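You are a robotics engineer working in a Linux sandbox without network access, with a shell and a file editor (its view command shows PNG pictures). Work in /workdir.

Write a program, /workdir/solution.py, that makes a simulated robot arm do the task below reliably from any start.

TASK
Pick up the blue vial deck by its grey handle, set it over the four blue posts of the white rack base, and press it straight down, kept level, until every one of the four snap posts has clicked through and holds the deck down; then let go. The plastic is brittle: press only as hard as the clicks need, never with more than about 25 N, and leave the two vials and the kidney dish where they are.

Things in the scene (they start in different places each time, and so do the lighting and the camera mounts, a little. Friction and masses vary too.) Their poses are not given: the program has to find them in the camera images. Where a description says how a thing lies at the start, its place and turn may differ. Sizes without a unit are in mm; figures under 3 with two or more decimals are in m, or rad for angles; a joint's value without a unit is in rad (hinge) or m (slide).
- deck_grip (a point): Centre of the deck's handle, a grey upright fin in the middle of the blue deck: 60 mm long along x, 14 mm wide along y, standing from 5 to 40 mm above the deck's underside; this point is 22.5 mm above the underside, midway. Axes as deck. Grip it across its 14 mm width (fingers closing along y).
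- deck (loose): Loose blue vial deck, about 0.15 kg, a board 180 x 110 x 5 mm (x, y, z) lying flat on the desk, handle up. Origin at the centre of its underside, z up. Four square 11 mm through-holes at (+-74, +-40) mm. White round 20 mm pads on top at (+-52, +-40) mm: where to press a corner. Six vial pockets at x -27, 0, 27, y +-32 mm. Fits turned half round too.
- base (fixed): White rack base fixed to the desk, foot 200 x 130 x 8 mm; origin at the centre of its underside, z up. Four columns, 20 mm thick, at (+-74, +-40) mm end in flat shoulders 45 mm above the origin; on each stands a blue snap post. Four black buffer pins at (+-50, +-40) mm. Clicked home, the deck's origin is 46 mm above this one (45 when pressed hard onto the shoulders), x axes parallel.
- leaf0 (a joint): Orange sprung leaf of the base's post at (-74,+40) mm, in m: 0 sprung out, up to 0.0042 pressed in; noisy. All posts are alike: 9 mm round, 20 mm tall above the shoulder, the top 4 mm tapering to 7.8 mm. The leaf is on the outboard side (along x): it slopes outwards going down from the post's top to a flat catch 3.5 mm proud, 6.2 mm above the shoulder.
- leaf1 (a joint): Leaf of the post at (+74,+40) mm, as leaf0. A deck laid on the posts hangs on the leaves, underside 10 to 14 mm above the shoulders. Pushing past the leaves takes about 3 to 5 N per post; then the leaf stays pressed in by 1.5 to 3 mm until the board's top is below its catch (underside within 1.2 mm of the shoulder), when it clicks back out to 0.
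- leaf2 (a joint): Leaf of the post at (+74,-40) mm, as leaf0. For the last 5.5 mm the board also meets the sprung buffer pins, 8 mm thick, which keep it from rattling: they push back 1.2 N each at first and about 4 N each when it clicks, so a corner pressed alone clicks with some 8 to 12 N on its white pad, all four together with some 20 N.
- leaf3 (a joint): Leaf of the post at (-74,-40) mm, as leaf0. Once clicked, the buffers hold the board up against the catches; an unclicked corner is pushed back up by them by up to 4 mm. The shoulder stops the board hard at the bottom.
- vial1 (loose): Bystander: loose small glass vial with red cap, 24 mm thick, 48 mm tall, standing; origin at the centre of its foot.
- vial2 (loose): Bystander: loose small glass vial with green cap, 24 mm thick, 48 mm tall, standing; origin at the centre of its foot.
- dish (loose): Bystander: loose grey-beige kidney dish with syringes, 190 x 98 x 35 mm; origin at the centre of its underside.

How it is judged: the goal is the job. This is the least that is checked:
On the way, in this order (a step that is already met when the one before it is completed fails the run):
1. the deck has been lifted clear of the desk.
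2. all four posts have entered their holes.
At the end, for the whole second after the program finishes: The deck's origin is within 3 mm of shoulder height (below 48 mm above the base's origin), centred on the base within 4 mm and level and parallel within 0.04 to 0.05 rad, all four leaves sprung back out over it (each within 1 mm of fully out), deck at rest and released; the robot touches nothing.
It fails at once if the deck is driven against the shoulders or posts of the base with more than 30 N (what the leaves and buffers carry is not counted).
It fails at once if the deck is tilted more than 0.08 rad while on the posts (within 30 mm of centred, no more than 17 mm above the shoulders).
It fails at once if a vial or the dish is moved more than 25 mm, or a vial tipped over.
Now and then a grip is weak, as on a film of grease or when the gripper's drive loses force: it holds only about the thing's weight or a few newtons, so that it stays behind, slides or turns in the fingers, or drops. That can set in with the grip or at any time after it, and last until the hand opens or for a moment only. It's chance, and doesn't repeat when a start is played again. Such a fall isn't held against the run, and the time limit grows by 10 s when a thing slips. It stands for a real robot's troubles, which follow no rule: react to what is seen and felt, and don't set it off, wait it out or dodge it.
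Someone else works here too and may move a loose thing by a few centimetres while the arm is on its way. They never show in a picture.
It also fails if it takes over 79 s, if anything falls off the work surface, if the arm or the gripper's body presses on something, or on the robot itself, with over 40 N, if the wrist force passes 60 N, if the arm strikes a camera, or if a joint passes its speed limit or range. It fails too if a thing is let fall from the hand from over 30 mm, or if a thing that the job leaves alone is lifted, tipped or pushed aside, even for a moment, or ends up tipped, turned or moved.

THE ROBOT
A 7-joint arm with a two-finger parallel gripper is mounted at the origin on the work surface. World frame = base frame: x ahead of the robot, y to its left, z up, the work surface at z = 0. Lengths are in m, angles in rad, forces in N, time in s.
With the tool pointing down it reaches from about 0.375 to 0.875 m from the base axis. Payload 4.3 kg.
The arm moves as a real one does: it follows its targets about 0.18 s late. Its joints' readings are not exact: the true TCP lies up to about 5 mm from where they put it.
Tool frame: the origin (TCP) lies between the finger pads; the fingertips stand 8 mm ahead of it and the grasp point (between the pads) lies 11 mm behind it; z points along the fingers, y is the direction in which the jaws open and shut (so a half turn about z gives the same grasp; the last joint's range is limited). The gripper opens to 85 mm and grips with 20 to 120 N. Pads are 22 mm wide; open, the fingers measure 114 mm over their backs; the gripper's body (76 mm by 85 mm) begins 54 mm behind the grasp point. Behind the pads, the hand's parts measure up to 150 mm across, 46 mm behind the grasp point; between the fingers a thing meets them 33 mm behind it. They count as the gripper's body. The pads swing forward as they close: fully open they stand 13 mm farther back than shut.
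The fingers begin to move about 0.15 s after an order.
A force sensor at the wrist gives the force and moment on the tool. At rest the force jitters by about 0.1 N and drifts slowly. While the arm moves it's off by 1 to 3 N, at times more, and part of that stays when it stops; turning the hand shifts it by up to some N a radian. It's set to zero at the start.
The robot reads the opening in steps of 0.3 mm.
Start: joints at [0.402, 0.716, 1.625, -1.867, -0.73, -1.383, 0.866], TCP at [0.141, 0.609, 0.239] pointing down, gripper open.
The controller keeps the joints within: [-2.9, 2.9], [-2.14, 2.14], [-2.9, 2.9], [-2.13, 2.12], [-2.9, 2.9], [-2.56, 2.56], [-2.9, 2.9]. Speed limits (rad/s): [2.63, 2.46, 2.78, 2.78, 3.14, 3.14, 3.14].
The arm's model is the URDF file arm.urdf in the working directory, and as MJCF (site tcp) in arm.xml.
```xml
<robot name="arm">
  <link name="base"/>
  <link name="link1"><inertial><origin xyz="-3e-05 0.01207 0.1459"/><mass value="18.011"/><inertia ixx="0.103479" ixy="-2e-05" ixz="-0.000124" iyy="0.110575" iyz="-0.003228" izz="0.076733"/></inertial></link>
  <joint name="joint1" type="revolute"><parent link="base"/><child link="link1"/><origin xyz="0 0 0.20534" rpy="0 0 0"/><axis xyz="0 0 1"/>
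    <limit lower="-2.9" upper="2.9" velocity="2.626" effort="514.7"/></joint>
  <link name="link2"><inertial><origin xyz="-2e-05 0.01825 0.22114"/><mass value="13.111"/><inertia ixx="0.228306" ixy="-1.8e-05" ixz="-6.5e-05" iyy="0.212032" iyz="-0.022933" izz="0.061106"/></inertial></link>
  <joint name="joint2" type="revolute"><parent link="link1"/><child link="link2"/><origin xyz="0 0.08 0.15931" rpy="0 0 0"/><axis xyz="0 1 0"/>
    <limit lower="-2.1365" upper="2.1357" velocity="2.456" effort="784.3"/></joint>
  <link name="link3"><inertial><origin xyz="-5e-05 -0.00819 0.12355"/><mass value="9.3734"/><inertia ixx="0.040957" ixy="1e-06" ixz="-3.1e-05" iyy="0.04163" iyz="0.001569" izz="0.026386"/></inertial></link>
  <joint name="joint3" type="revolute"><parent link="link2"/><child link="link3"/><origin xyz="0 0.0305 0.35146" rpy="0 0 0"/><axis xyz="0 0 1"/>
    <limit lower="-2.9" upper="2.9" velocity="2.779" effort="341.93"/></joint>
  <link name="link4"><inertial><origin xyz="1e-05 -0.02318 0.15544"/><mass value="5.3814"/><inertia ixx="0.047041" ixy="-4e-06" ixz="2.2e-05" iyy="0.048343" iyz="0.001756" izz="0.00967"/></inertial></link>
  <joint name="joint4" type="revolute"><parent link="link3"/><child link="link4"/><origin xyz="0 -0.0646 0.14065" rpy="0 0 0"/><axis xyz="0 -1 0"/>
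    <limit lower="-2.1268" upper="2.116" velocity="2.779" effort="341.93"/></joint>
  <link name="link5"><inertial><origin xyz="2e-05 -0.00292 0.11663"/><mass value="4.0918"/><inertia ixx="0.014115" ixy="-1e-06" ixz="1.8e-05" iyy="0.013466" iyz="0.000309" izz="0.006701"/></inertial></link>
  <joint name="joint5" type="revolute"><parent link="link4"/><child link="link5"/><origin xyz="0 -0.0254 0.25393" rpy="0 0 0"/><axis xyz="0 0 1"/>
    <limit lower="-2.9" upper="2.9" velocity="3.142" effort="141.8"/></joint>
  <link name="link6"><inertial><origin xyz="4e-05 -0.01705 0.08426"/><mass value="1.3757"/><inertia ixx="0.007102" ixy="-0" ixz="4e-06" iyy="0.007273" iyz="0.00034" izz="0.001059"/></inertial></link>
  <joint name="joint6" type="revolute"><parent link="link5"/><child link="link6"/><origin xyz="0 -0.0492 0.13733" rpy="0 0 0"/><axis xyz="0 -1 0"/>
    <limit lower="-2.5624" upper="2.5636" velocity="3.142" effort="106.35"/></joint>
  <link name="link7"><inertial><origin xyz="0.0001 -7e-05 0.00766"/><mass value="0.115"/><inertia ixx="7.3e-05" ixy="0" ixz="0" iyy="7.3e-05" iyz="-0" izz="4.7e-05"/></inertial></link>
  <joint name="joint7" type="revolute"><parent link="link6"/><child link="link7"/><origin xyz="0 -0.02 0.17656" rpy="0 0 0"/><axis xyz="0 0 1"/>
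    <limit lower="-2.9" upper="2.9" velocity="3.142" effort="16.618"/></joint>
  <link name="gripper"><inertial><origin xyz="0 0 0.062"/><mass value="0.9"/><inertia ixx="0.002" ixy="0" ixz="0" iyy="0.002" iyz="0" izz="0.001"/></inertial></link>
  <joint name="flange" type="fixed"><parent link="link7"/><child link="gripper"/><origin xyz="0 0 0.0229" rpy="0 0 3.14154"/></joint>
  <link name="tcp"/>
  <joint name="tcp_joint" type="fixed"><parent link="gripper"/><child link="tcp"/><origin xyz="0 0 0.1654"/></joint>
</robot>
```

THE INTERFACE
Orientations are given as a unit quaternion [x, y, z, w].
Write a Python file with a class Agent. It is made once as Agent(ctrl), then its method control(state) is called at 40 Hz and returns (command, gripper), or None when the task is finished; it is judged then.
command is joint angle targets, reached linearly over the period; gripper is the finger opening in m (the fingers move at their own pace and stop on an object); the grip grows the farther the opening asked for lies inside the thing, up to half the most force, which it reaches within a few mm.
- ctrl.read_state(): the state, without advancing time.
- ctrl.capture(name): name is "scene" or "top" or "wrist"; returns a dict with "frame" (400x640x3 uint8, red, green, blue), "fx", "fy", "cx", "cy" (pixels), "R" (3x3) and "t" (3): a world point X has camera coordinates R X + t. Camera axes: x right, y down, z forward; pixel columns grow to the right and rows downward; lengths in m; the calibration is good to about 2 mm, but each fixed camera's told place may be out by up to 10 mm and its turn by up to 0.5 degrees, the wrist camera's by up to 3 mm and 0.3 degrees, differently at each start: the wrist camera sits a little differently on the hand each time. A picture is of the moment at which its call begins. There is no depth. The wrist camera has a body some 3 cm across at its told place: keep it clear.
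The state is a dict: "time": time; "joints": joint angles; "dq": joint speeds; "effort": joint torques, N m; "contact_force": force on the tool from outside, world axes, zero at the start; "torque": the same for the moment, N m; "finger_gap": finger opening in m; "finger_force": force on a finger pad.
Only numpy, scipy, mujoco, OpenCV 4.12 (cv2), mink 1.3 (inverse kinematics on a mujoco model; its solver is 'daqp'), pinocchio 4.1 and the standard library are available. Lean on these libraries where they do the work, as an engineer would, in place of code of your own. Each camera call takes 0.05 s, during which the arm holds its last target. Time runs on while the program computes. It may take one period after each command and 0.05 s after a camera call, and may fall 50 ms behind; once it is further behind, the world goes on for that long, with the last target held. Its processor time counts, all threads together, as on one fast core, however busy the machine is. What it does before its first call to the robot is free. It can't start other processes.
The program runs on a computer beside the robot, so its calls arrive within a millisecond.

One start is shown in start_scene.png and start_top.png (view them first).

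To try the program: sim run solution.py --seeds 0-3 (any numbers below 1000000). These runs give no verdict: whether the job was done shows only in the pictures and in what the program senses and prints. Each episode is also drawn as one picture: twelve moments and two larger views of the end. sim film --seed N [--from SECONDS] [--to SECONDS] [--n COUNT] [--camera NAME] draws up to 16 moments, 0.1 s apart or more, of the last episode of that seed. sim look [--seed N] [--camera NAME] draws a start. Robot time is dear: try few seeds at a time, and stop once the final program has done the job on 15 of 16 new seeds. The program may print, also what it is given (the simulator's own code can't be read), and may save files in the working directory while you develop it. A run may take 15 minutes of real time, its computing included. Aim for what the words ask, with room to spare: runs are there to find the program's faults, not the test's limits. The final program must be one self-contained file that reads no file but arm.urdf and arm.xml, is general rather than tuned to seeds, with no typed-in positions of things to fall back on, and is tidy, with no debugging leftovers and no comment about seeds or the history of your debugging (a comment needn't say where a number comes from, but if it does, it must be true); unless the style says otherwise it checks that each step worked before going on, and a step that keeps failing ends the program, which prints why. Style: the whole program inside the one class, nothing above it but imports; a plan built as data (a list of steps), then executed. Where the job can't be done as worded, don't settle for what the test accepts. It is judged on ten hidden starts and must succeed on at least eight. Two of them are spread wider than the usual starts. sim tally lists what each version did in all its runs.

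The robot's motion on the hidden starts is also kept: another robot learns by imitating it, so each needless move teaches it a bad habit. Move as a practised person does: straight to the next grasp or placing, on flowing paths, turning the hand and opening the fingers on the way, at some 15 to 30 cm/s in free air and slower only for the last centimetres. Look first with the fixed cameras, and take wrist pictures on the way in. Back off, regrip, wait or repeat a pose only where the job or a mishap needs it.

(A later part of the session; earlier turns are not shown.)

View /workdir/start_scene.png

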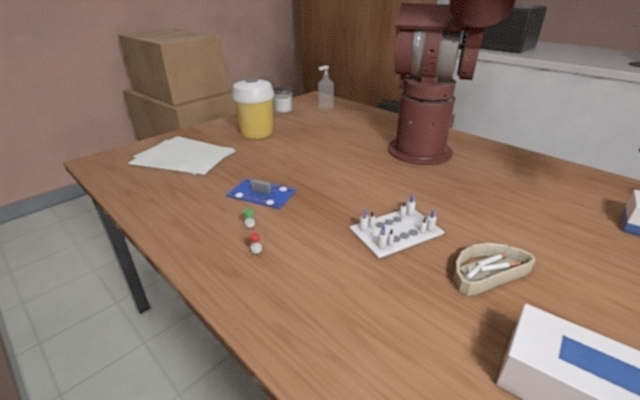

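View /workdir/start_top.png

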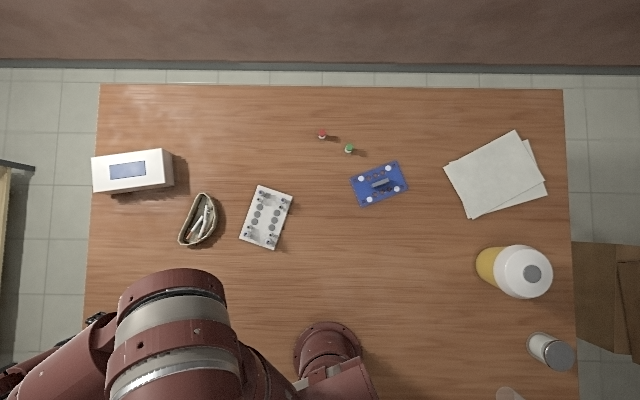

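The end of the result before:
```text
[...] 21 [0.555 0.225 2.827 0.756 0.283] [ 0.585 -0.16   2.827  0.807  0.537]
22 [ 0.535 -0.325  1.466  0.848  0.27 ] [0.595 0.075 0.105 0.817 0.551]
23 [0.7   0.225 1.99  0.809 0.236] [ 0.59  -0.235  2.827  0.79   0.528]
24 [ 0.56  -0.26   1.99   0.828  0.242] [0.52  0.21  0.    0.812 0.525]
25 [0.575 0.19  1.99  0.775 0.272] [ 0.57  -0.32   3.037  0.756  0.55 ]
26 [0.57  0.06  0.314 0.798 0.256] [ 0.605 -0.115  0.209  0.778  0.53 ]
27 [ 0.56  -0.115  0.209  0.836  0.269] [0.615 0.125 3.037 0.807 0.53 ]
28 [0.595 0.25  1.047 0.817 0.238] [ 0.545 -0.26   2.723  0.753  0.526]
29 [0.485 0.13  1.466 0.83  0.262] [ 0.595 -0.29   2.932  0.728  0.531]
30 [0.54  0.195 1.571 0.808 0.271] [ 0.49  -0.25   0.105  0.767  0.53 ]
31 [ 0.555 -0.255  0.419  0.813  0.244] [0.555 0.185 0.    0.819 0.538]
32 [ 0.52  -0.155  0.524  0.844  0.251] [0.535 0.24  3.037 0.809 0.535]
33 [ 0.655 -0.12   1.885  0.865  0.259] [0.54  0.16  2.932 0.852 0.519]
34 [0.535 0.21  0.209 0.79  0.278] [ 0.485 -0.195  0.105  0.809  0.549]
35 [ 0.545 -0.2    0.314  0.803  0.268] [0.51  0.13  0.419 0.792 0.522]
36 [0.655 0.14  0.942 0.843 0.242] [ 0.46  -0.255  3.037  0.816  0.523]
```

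```bash
cd /workdir; { sed '/^if __name__/,$d' dev/coarse.py; cat <<'E'
import mujoco,mink
class Agent:
    def __init__(s,c):
        s.c=c;s.m=mujoco.MjModel.from_xml_path('arm.xml');s.cf=mink.Configuration(s.m)
        s.ft=mink.FrameTask('tcp','site',1.,1.);s.log=[];s.fr=[];s.g=s.run();s.gr=0.05
    def control(s,st):
        s.st=st;r=next(s.g,None)
        if r is None: pickle.dump((s.log,s.fr),open('p1.pkl','wb'))
        else: s.log.append((st,s.x.copy(),r))
        return r
    def cmd(s,x):
        s.x=x;c,n=np.cos(x[3]),np.sin(x[3])
        s.ft.set_target(mink.SE3.from_rotation_and_translation(mink.SO3.from_matrix(np.array([[c,n,0],[n,-c,0],[0,0,-1.]])),x[:3]))
        for _ in range(3): s.cf.integrate_inplace(mink.solve_ik(s.cf,[s.ft],0.025,'daqp',1e-5),0.025)
        return s.cf.q.copy(),s.gr
    def snap(s,tag):
        st=s.c.read_state();s.fr.append((tag,st,s.c.capture('wrist')))
    def go(s,x,T,tag,every=8):
        x=np.array(x);x0=s.x.copy();t0=s.st['time'];k=0
        while True:
            k+=1
            if k%every==0: s.snap(tag)
            t=s.c.read_state()['time']-t0;u=min(t/T,1)
            yield s.cmd(x0+(x-x0)*u**3*(10-15*u+6*u*u))
            if t>T+0.5:break
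        s.snap(tag+'_end')
    def run(s):
        s.cf.update(s.st['joints']);T=s.cf.get_transform_frame_to_world('tcp','site').as_matrix()
        s.x=np.r_[T[:3,3],np.arctan2(T[1,0],T[0,0])]
        c=s.c.capture('top');d=coarse(c,'deck');b=coarse(c,'base');print(d,b)
        yield s.cmd(s.x)
        yield from s.go([b[0],b[1],.16,b[2]],3,'base')
        yield from s.go([d[0],d[1],.1,d[2]],3,'deck')
        yield from s.go([d[0],d[1],.022,d[2]],1,'down')
        s.gr=0
        yield from s.go(s.x,.6,'close')
        yield from s.go([d[0],d[1],.11,d[2]],1,'lift')
        yield from s.go([b[0],b[1],.11,b[2]],3.5,'carry',4)
E
} > dev/probe1.py; sim run dev/probe1.py --seeds 1; mv p1.pkl dev/; python3 -c "
import pickle,cv2,numpy as np
log,fr=pickle.load(open('dev/p1.pkl','rb'))
print([(i,f[0]) for i,f in enumerate(fr)])
n=len(fr);I=[9,14,20,25,29,36,41,n-17,n-14,n-12,n-10,n-1]
L=[fr[i][2]['frame'][...,::-1] for i in I]
cv2.imwrite('a.png',np.vstack([np.hstack(L[i:i+3]) for i in range(0,12,3)]))"
```

View /workdir/a.png

```text
seed 1: ran (16.95 s, 0.07 s of it while the program computed)
  peaks (forces smoothed over 0.04 s; joint_speed as a share of its limit): {'wrist_N': 38.64, 'joint_speed': 0.27}
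  printed:
    [ 0.55       -0.22        0.52359878  0.79754186  0.23396282] [0.59       0.21       0.31415927 0.81933397 0.55396461]
seed 1 drawn, picture: /workdir/pics/film_3_1.png
1 run
[(0, 'base'), (1, 'base'), (2, 'base'), (3, 'base'), (4, 'base'), (5, 'base'), (6, 'base'), (7, 'base'), (8, 'base'), (9, 'base'), (10, 'base'), (11, 'base'), (12, 'base'), (13, 'base'), (14, 'base_end'), (15, 'deck'), (16, 'deck'), (17, 'deck'), (18, 'deck'), (19, 'deck'), (20, 'deck'), (21, 'deck'), (22, 'deck'), (23, 'deck'), (24, 'deck'), (25, 'deck'), (26, 'deck'), (27, 'deck'), (28, 'deck'), (29, 'deck_end'), (30, 'down'), (31, 'down'), (32, 'down'), (33, 'down'), (34, 'down'), (35, 'down'), (36, 'down_end'), (37, 'close'), (38, 'close'), (39, 'close'), (40, 'close'), (41, 'close_end'), (42, 'lift'), (43, 'lift'), (44, 'lift'), (45, 'lift'), (46, 'lift'), (47, 'lift'), (48, 'lift_end'), (49, 'carry'), (50, 'carry'), (51, 'carry'), (52, 'carry'), (53, 'carry'), (54, 'carry'), (55, 'carry'), (56, 'carry'), (57, 'carry'), (58, 'carry'), (59, 'carry'), (60, 'carry'), (61, 'carry'), (62, 'carry'), (63, 'carry'), (64, 'carry'), (65, 'carry'), (66, 'carry'), (67, 'carry'), (68, 'carry'), (69, 'carry'), (70, 'carry'), (71, 'carry'), (72, 'carry'), (73, 'carry'), (74, 'carry'), (75, 'carry'), (76, 'carry_end')]
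```

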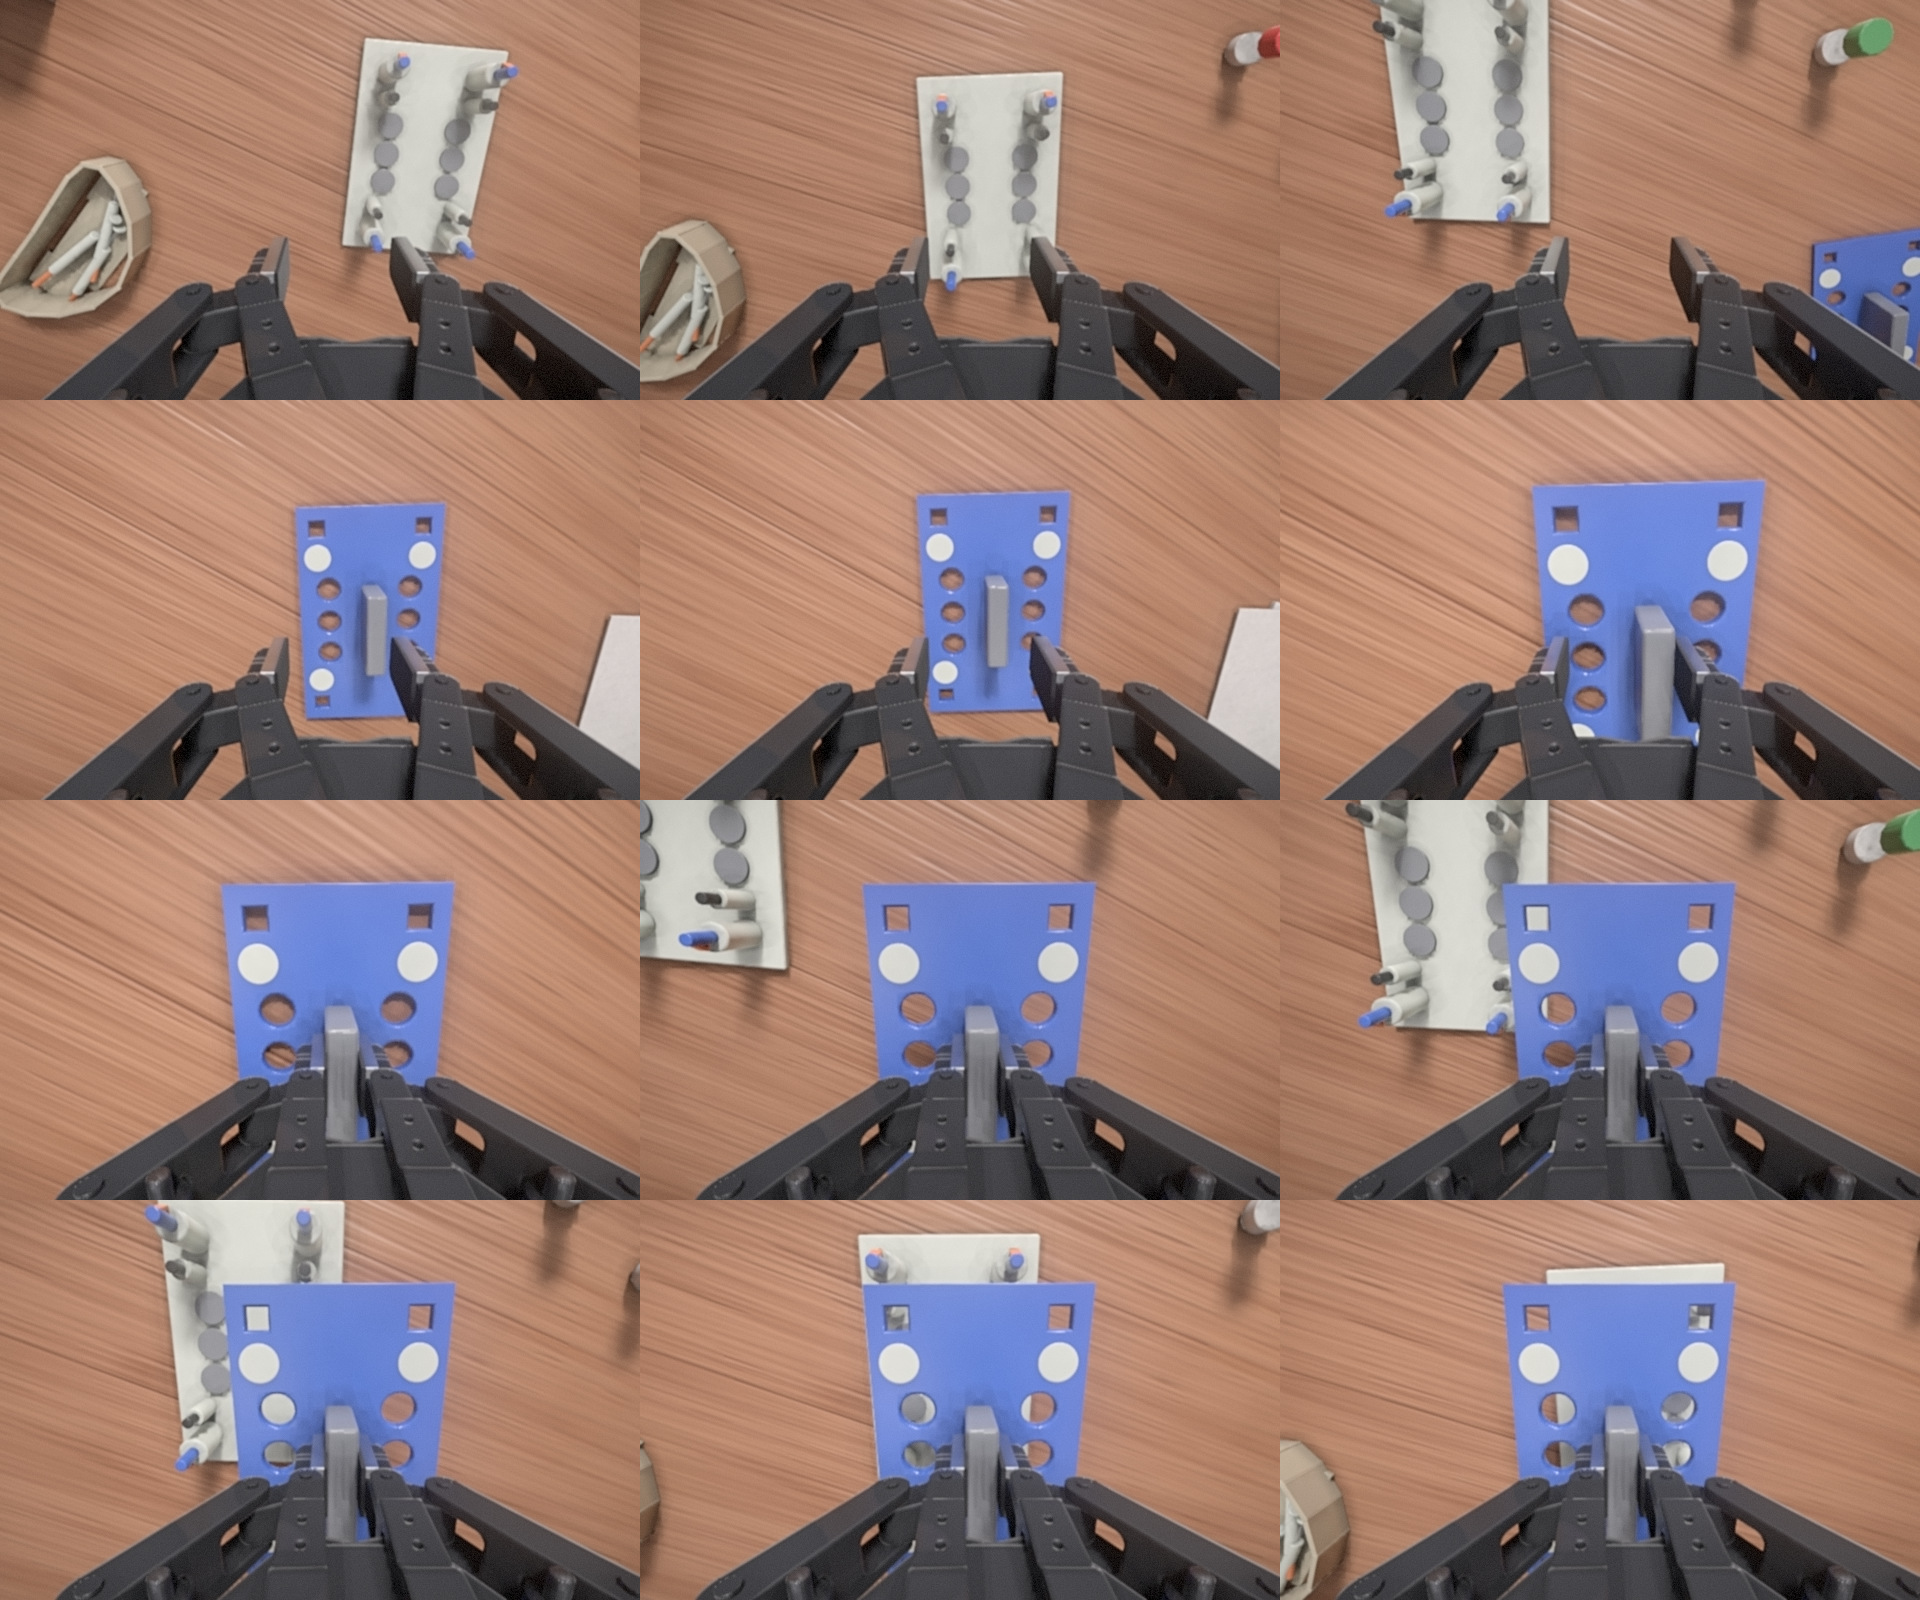

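```bash
cd /workdir; cat > dev/an1.py <<'E'
import pickle,cv2,numpy as np,mujoco
np.set_printoptions(precision=2,suppress=True,linewidth=200)
log,fr=pickle.load(open('dev/p1.pkl','rb'))
m=mujoco.MjModel.from_xml_path('arm.xml');D=mujoco.MjData(m)
for i,(st,x,r) in enumerate(log):
    D.qpos[:]=st['joints'];mujoco.mj_forward(m,D)
    if i%8==0 or 8.7<st['time']<9.5: print('%.2f'%st['time'],x[:3]*1e3,D.site_xpos[0]*1e3,st['contact_force'],st['torque'],round(st['finger_gap']*1e3,1),round(st['finger_force'],1))
for f in fr[::8]:
    D.qpos[:]=f[1]['joints'];mujoco.mj_forward(m,D);c=f[2];print(D.site_xmat[0].reshape(3,3).T@(-c['R'].T@c['t']-D.site_xpos[0])*1e3)
n=len(fr)
z=lambda i,x,y:cv2.resize(fr[i][2]['frame'][y:y+150,x:x+240,::-1],None,fx=4,fy=4,interpolation=cv2.INTER_CUBIC)
cv2.imwrite('a.png',np.vstack([np.hstack([z(n-10,200,20),z(n-12,130,0)]),np.hstack([z(n-14,60,100),z(9,320,30)])]))
E
python3 dev/an1.py; python3 -c "import matplotlib"
```

View /workdir/a.png

```text
0.00 [141.12 608.64 238.9 ] [141.12 608.64 238.9 ] [0. 0. 0.] [ 0.   -0.01  0.  ] 85.5 0.0
0.25 [142.81 607.14 238.6 ] [141.13 608.64 238.91] [-0.03  0.   -0.13] [-0.    0.01  0.  ] 79.9 0.0
0.50 [154.97 596.34 236.46] [142.78 608.28 238.81] [-0.23  0.65  0.41] [0.01 0.01 0.  ] 50.0 0.0
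0.75 [183.73 570.8  231.41] [154.58 596.79 236.32] [-0.55  0.81 -1.13] [0.02 0.03 0.01] 50.0 0.0
1.00 [229.86 529.83 223.3 ] [183.85 571.52 231.81] [-0.89 -0.02  0.96] [0.02 0.03 0.  ] 50.0 0.0
1.25 [290.12 476.32 212.71] [229.24 531.4  223.92] [-1.3   0.17  0.25] [0.02 0.03 0.01] 50.0 0.0
1.50 [358.55 415.55 200.68] [289.04 478.33 213.65] [-1.95 -0.41 -0.31] [0.02 0.02 0.01] 50.0 0.0
1.75 [427.74 354.1  188.52] [354.7  420.28 202.38] [-3.49  0.05 -0.75] [0.02 0.05 0.01] 50.0 0.0
2.00 [490.18 298.65 177.55] [421.03 353.44 189.22] [-3.72 -0.71 -0.45] [-0.01  0.04  0.01] 50.0 0.0
2.25 [539.5  254.85 168.88] [482.74 300.64 178.31] [-3.   -0.2  -0.64] [-0.    0.03  0.01] 50.0 0.0
2.50 [571.82 226.15 163.2 ] [536.01 257.55 169.52] [-4.35 -0.26 -0.05] [-0.02  0.01 -0.  ] 50.0 0.0
2.75 [587.   212.66 160.53] [569.19 229.19 163.32] [-5.2  -0.95  0.62] [-0.01  0.02 -0.01] 50.0 0.0
3.00 [590. 210. 160.] [585.61 214.5  160.94] [-5.88 -0.87 -0.09] [-0.01  0.02 -0.01] 50.0 0.0
3.25 [590. 210. 160.] [589.36 210.9  160.31] [-5.35 -0.26 -0.16] [0.   0.03 0.  ] 50.0 0.0
3.50 [590. 210. 160.] [589.8  210.35 160.24] [-5.63 -0.21 -0.06] [ 0.    0.03 -0.  ] 50.0 0.0
3.80 [589.93 209.22 159.89] [589.94 210.04 160.  ] [-5.45 -0.13 -0.19] [ 0.01  0.04 -0.  ] 50.0 0.0
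4.05 [589.09 200.23 158.64] [590.63 208.1  159.99] [-5.77  0.32 -0.08] [0.02 0.05 0.  ] 50.0 0.0
4.30 [586.84 176.06 155.26] [590.26 195.09 157.04] [-5.09  0.11 -0.05] [ 0.02  0.02 -0.  ] 50.0 0.0
4.55 [583.03 135.06 149.54] [587.02 168.59 154.39] [-4.47  0.28  0.65] [0.05 0.04 0.01] 50.0 0.0
4.80 [577.87  79.65 141.81] [582.92 125.38 148.61] [-5.13 -0.1   0.51] [ 0.03  0.03 -0.01] 50.0 0.0
5.05 [571.87  15.12 132.81] [576.18  68.82 140.41] [-6.17 -0.3  -0.11] [ 0.03  0.02 -0.  ] 50.0 0.0
5.30 [565.66 -51.61 123.5 ] [570.32   3.17 132.28] [-5.57 -1.42  0.33] [-0.02  0.03  0.01] 50.0 0.0
5.55 [ 559.93 -113.25  114.89] [564.49 -60.1  122.99] [-3.98 -0.75  0.18] [0.01 0.03 0.  ] 50.0 0.0
5.80 [ 555.26 -163.4   107.9 ] [ 556.49 -120.57  115.41] [-4.47 -0.66 -0.28] [0.01 0.04 0.  ] 50.0 0.0
6.05 [ 552.07 -197.76  103.1 ] [ 552.67 -166.33  107.57] [-4.01 -1.5   0.71] [-0.01  0.03  0.01] 50.0 0.0
6.30 [ 550.43 -215.38  100.64] [ 550.39 -199.38  103.28] [-4.49 -0.84 -0.43] [-0.01  0.04  0.01] 50.0 0.0
6.55 [ 550.01 -219.94  100.01] [ 550.49 -215.14  100.55] [-4.12 -0.43  0.16] [-0.01  0.03  0.  ] 50.0 0.0
6.80 [ 550. -220.  100.] [ 550.14 -219.01  100.2 ] [-4.29 -0.6  -0.11] [-0.01  0.02  0.01] 50.0 0.0
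7.05 [ 550. -220.  100.] [ 550.12 -219.62  100.15] [-3.94 -0.66 -0.04] [-0.    0.03  0.01] 50.0 0.0
7.35 [ 550.   -220.     96.84] [ 550.   -219.95   99.96] [-4.35 -0.78  0.17] [0.01 0.02 0.  ] 50.0 0.0
7.60 [ 550.   -220.     71.81] [ 549.35 -224.54   94.98] [-4.81 -0.89  0.4 ] [-0.01  0.05  0.01] 50.0 0.0
7.85 [ 550.   -220.     37.42] [ 550.43 -222.92   65.84] [-5.2  -0.11  0.22] [0.01 0.04 0.  ] 50.0 0.0
8.10 [ 550.   -220.     22.29] [ 548.95 -220.45   32.47] [-4.9  -0.74  0.15] [-0.    0.03  0.  ] 50.0 0.0
8.35 [ 550. -220.   22.] [ 549.93 -219.85   22.68] [-4.59 -1.08  0.26] [-0.01  0.02  0.  ] 50.0 0.0
8.60 [ 550. -220.   22.] [ 550.49 -220.18   22.67] [-4.68 -0.68  0.1 ] [0.01 0.01 0.01] 50.0 0.0
8.72 [ 550. -220.   22.] [ 550.05 -220.49   22.41] [-4.6  -0.88  0.12] [-0.01  0.02  0.01] 50.0 0.0
8.80 [ 550. -220.   22.] [ 549.99 -220.57   22.37] [-4.67 -0.82  0.11] [0.   0.03 0.  ] 50.0 0.0
8.82 [ 550. -220.   22.] [ 549.97 -220.59   22.37] [-4.62 -0.86  0.24] [0.   0.03 0.01] 50.0 0.0
8.85 [ 550. -220.   22.] [ 550.   -220.55   22.37] [-4.57 -0.77  0.22] [ 0.    0.03 -0.  ] 50.0 0.0
8.88 [ 550. -220.   22.] [ 550.   -220.55   22.37] [-4.61 -0.85  0.22] [-0.    0.02  0.  ] 50.0 0.0
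8.90 [ 550. -220.   22.] [ 550.02 -220.56   22.37] [-4.59 -0.8   0.3 ] [0.   0.02 0.01] 50.0 0.0
8.93 [ 550. -220.   22.] [ 550.03 -220.55   22.37] [-4.78 -0.84  0.22] [0.01 0.03 0.01] 50.0 0.0
8.95 [ 550. -220.   22.] [ 550.02 -220.52   22.36] [-4.61 -0.79 -0.04] [0.01 0.03 0.  ] 47.4 0.0
9.03 [ 550. -220.   22.] [ 550.14 -220.33   22.37] [-4.65 -0.99  0.16] [-0.03  0.02  0.01] 36.7 0.1
9.05 [ 550. -220.   22.] [ 550.16 -220.28   22.38] [-4.2  -1.49  0.66] [-0.14 -0.04  0.02] 33.1 0.4
9.07 [ 550. -220.   22.] [ 550.19 -220.24   22.38] [-4.26 -1.56  0.61] [-0.11 -0.03  0.01] 29.2 0.3
9.10 [ 550. -220.   22.] [ 550.21 -220.19   22.39] [-4.21 -1.47  0.52] [-0.09 -0.03  0.01] 25.3 0.3
9.12 [ 550. -220.   22.] [ 550.21 -220.18   22.37] [-4.29 -1.43  0.56] [-0.1  -0.03  0.01] 21.8 0.3
9.15 [ 550. -220.   22.] [ 550.23 -220.15   22.37] [-4.09 -1.51  0.77] [-0.11 -0.03  0.01] 17.9 0.3
9.18 [ 550. -220.   22.] [ 550.22 -220.12   22.38] [-4.27 -1.38  1.19] [0.03 0.05 0.03] 14.3 1.0
9.20 [ 550. -220.   22.] [ 550.32 -220.19   22.48] [-5.73 -0.55 27.66] [0.29 0.32 0.29] 13.0 58.7
9.28 [ 550. -220.   22.] [ 550.33 -220.19   22.47] [-11.07   3.23  38.39] [0.92 1.29 0.31] 13.0 60.5
9.30 [ 550. -220.   22.] [ 550.35 -220.2    22.47] [-10.98   3.42  38.3 ] [0.96 1.29 0.3 ] 13.0 60.5
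9.32 [ 550. -220.   22.] [ 550.34 -220.19   22.47] [-11.07   3.23  38.03] [0.93 1.29 0.3 ] 13.0 60.5
9.35 [ 550. -220.   22.] [ 550.34 -220.22   22.46] [-11.02   3.32  38.12] [0.95 1.29 0.31] 13.0 60.5
9.38 [ 550. -220.   22.] [ 550.34 -220.19   22.46] [-11.06   3.11  38.1 ] [0.93 1.3  0.3 ] 13.0 60.5
9.40 [ 550. -220.   22.] [ 550.36 -220.19   22.47] [-10.99   3.3   38.05] [0.94 1.29 0.29] 13.0 60.5
9.43 [ 550. -220.   22.] [ 550.37 -220.2    22.47] [-11.07   3.37  38.06] [0.95 1.28 0.3 ] 13.0 60.5
9.45 [ 550. -220.   22.] [ 550.34 -220.21   22.47] [-11.04   3.27  38.13] [0.94 1.29 0.3 ] 13.0 60.5
9.65 [ 550. -220.   22.] [ 550.35 -220.2    22.47] [-10.98   3.29  38.08] [0.94 1.29 0.29] 13.0 60.5
9.95 [ 550.   -220.     22.33] [ 550.33 -220.21   22.47] [-11.09   3.32  38.12] [0.94 1.29 0.3 ] 13.0 60.5
10.20 [ 550.  -220.    39.4] [ 550.36 -220.27   22.61] [-4.88 -0.87  1.  ] [0.16 0.14 0.03] 13.0 58.3
10.45 [ 550.   -220.     78.19] [ 548.68 -215.52   43.43] [-4.47 -0.62 -0.68] [ 0.02  0.04 -0.  ] 13.0 58.4
10.70 [ 550.   -220.    106.44] [ 548.18 -217.76   84.28] [-4.73 -1.04 -0.77] [0.02 0.04 0.  ] 13.0 58.4
10.95 [ 550. -220.  110.] [ 550.23 -220.07  107.52] [-4.19 -0.61 -1.01] [ 0.01  0.03 -0.  ] 13.0 58.4
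11.20 [ 550. -220.  110.] [ 549.23 -219.97  108.84] [-4.25 -0.83 -1.76] [0.01 0.02 0.01] 13.0 58.4
11.50 [ 550.   -219.96  110.  ] [ 550.01 -219.36  109.43] [-4.12 -1.1  -1.76] [ 0.01  0.   -0.01] 13.0 58.4
11.80 [ 550.42 -215.52  110.  ] [ 550.16 -219.73  109.91] [-4.24 -1.03 -1.92] [ 0.01  0.02 -0.  ] 13.0 58.4
12.10 [ 552.1  -197.39  110.  ] [ 551.17 -216.48  111.43] [-3.93 -1.2  -2.03] [-0.03  0.02 -0.  ] 13.0 58.4
12.40 [ 555.44 -161.56  110.  ] [ 552.82 -188.19  110.11] [-4.26 -1.16 -1.12] [ 0.03  0.01 -0.01] 13.0 58.4
12.70 [ 560.31 -109.16  110.  ] [ 557.03 -147.08  110.23] [-4.87 -0.7  -0.49] [ 0.03  0.   -0.  ] 13.0 58.4
13.00 [566.27 -45.04 110.  ] [563.69 -87.61 111.05] [-4.62 -0.99 -0.79] [ 0.09 -0.01  0.  ] 13.0 58.4
13.30 [572.67  23.7  110.  ] [567.23 -22.87 110.78] [-4.25  0.56 -1.51] [ 0.06  0.01 -0.  ] 13.0 58.4
13.60 [578.76  89.12 110.  ] [572.67  47.2  111.32] [-5.03 -0.72 -1.8 ] [ 0.09 -0.   -0.01] 13.0 58.4
13.90 [583.85 143.88 110.  ] [576.43 110.8  110.91] [-4.94 -0.3  -1.68] [ 0.06  0.03 -0.  ] 13.0 58.4
14.20 [587.46 182.67 110.  ] [580.75 161.46 110.98] [-5.03 -0.04 -0.85] [ 0.07  0.03 -0.  ] 13.0 58.4
14.50 [589.41 203.64 110.  ] [587.52 190.97 110.11] [-5.8   0.29 -2.44] [ 0.03  0.02 -0.01] 13.0 58.4
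14.80 [589.98 209.81 110.  ] [589.4  206.19 110.04] [-5.33 -0.59 -1.69] [ 0.02  0.01 -0.01] 13.0 58.4
15.10 [590. 210. 110.] [589.97 209.42 110.04] [-5.68 -0.91 -1.59] [ 0.    0.02 -0.01] 13.0 58.4
15.40 [590. 210. 110.] [590.05 209.7  110.03] [-5.55 -0.78 -1.63] [ 0.    0.02 -0.01] 13.0 58.4
[  66.83   -8.43 -134.8 ]
[  66.83   -8.41 -134.8 ]
[  66.82   -8.41 -134.79]
[  66.85   -8.43 -134.83]
[  66.84   -8.42 -134.81]
[  66.83   -8.44 -134.81]
[  66.82   -8.43 -134.8 ]
[  66.84   -8.45 -134.8 ]
[  66.82   -8.42 -134.81]
[  66.82   -8.42 -134.79]
Traceback (most recent call last):
  File "<string>", line 1, in <module>
    import matplotlib
ModuleNotFoundError: No module named 'matplotlib'
```

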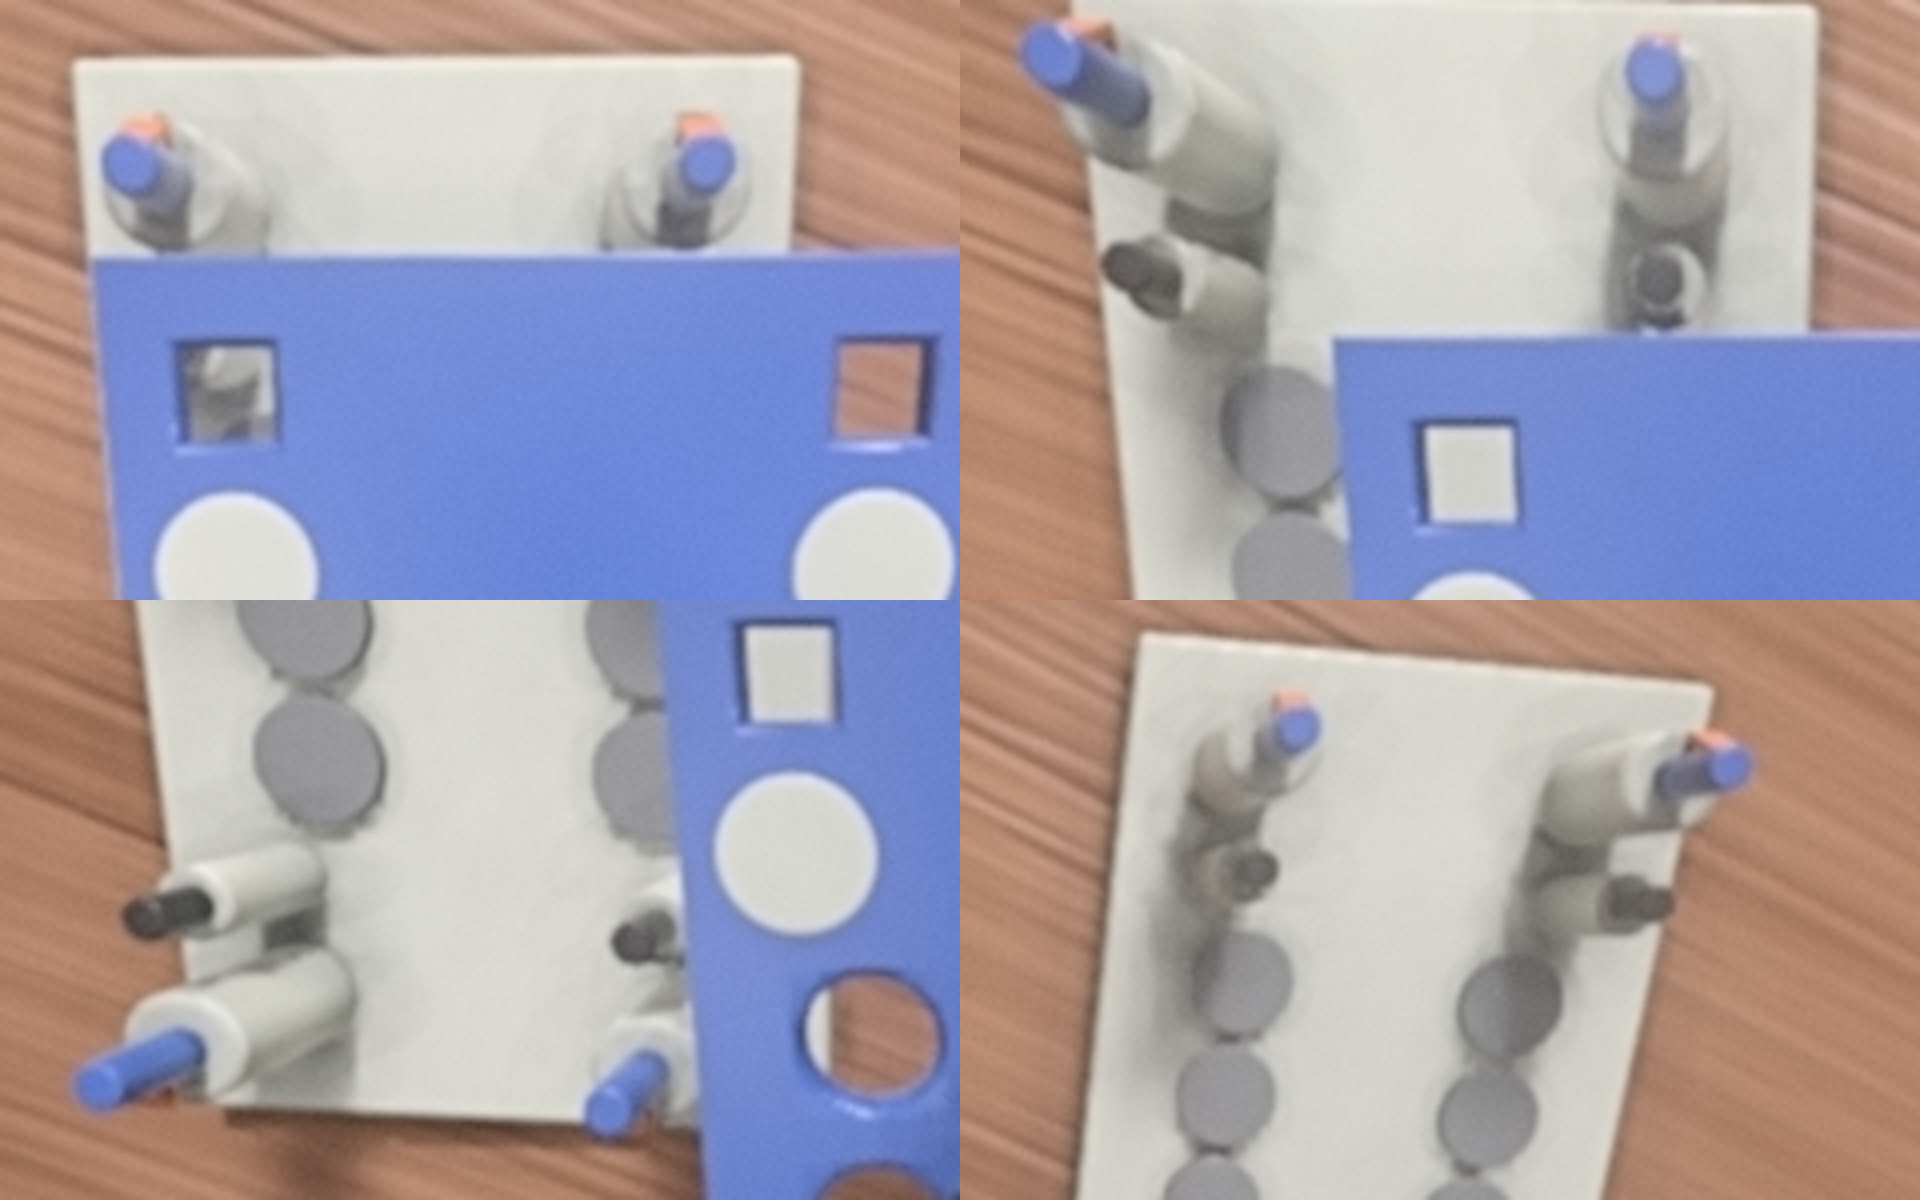

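```bash
cd /workdir; cat > dev/plot.py <<'E'
import cv2,numpy as np
def plot(panels,fn='a.png',W=1800,H=200):
    out=[]
    C=[(0,0,220),(0,150,0),(220,0,0),(0,0,0),(200,0,200),(0,160,200),(150,150,0)]
    t0=min(np.min(p[1]) for p in panels);t1=max(np.max(p[1]) for p in panels)
    for name,t,Y in panels:
        Y=np.array(Y,float).reshape(len(t),-1);im=np.full((H,W,3),255,np.uint8);lo,hi=np.nanmin(Y),np.nanmax(Y)+1e-9
        fx=lambda x:70+(x-t0)/(t1-t0)*(W-80);fy=lambda y:H-18-(y-lo)/(hi-lo)*(H-30)
        def ticks(a,b,n):
            s=10**np.floor(np.log10((b-a)/n));s*=[k for k in(1,2,5,10) if (b-a)/(s*k)<=n][0];return np.arange(np.ceil(a/s)*s,b,s)
        for y in ticks(lo,hi,8): cv2.line(im,(70,int(fy(y))),(W,int(fy(y))),(220,220,220));cv2.putText(im,'%.4g'%round(y,8),(5,int(fy(y))+4),0,.4,0)
        for x in ticks(t0,t1,25): cv2.line(im,(int(fx(x)),0),(int(fx(x)),H),(220,220,220));cv2.putText(im,'%.4g'%round(x,8),(int(fx(x)),H-3),0,.4,0)
        for k in range(Y.shape[1]): cv2.polylines(im,[np.c_[fx(np.array(t)),fy(Y[:,k])].astype(np.int32)],False,C[k%7],1,cv2.LINE_AA)
        cv2.putText(im,name,(80,14),0,.5,0);out.append(im)
    cv2.imwrite(fn,np.vstack(out))
E
cat > dev/an2.py <<'E'
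import pickle,numpy as np
from plot import plot
log,fr=pickle.load(open('dev/p1.pkl','rb'))
t=np.array([l[0]['time'] for l in log]);q=np.array([l[0]['joints'] for l in log]);u=np.array([l[2][0] for l in log])
# target u[i] reached at t[i+1]
T=np.arange(0,t[-1],.025);U=u[np.clip(np.searchsorted(t[1:],T+1e-6)-1,0,None)]
P=[]
for j in range(7):
    best=None
    for d in np.arange(0,.25,.005):
      for tau in np.arange(0.005,.15,.01):
        from scipy.signal import lfilter
        a=np.exp(-.025/tau);f=lfilter([1-a],[1,-a],U[:,j]-U[0,j])+U[0,j]
        e=q[:,j]-np.interp(t-d,T,f)
        if best is None or e.std()<best[0]:best=(e.std(),d,tau,e)
    print(j,best[:3]);P.append((f'j{j} err mrad, vel*10',t,np.c_[best[3]*1e3,[l[0]['dq'][j]*10 for l in log]]))
plot(P)
E
python3 dev/an2.py
```

View /workdir/a.png

```text
0 (np.float64(0.0018641996220646868), np.float64(0.11), np.float64(0.075))
1 (np.float64(0.0024181580767451876), np.float64(0.16), np.float64(0.034999999999999996))
2 (np.float64(0.0023408518875463508), np.float64(0.14), np.float64(0.06499999999999999))
3 (np.float64(0.0031596268586876397), np.float64(0.17), np.float64(0.034999999999999996))
4 (np.float64(0.0019274802126612123), np.float64(0.12), np.float64(0.075))
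5 (np.float64(0.0020733196191736894), np.float64(0.12), np.float64(0.08499999999999999))
6 (np.float64(0.0010182655379726924), np.float64(0.085), np.float64(0.10499999999999998))
```

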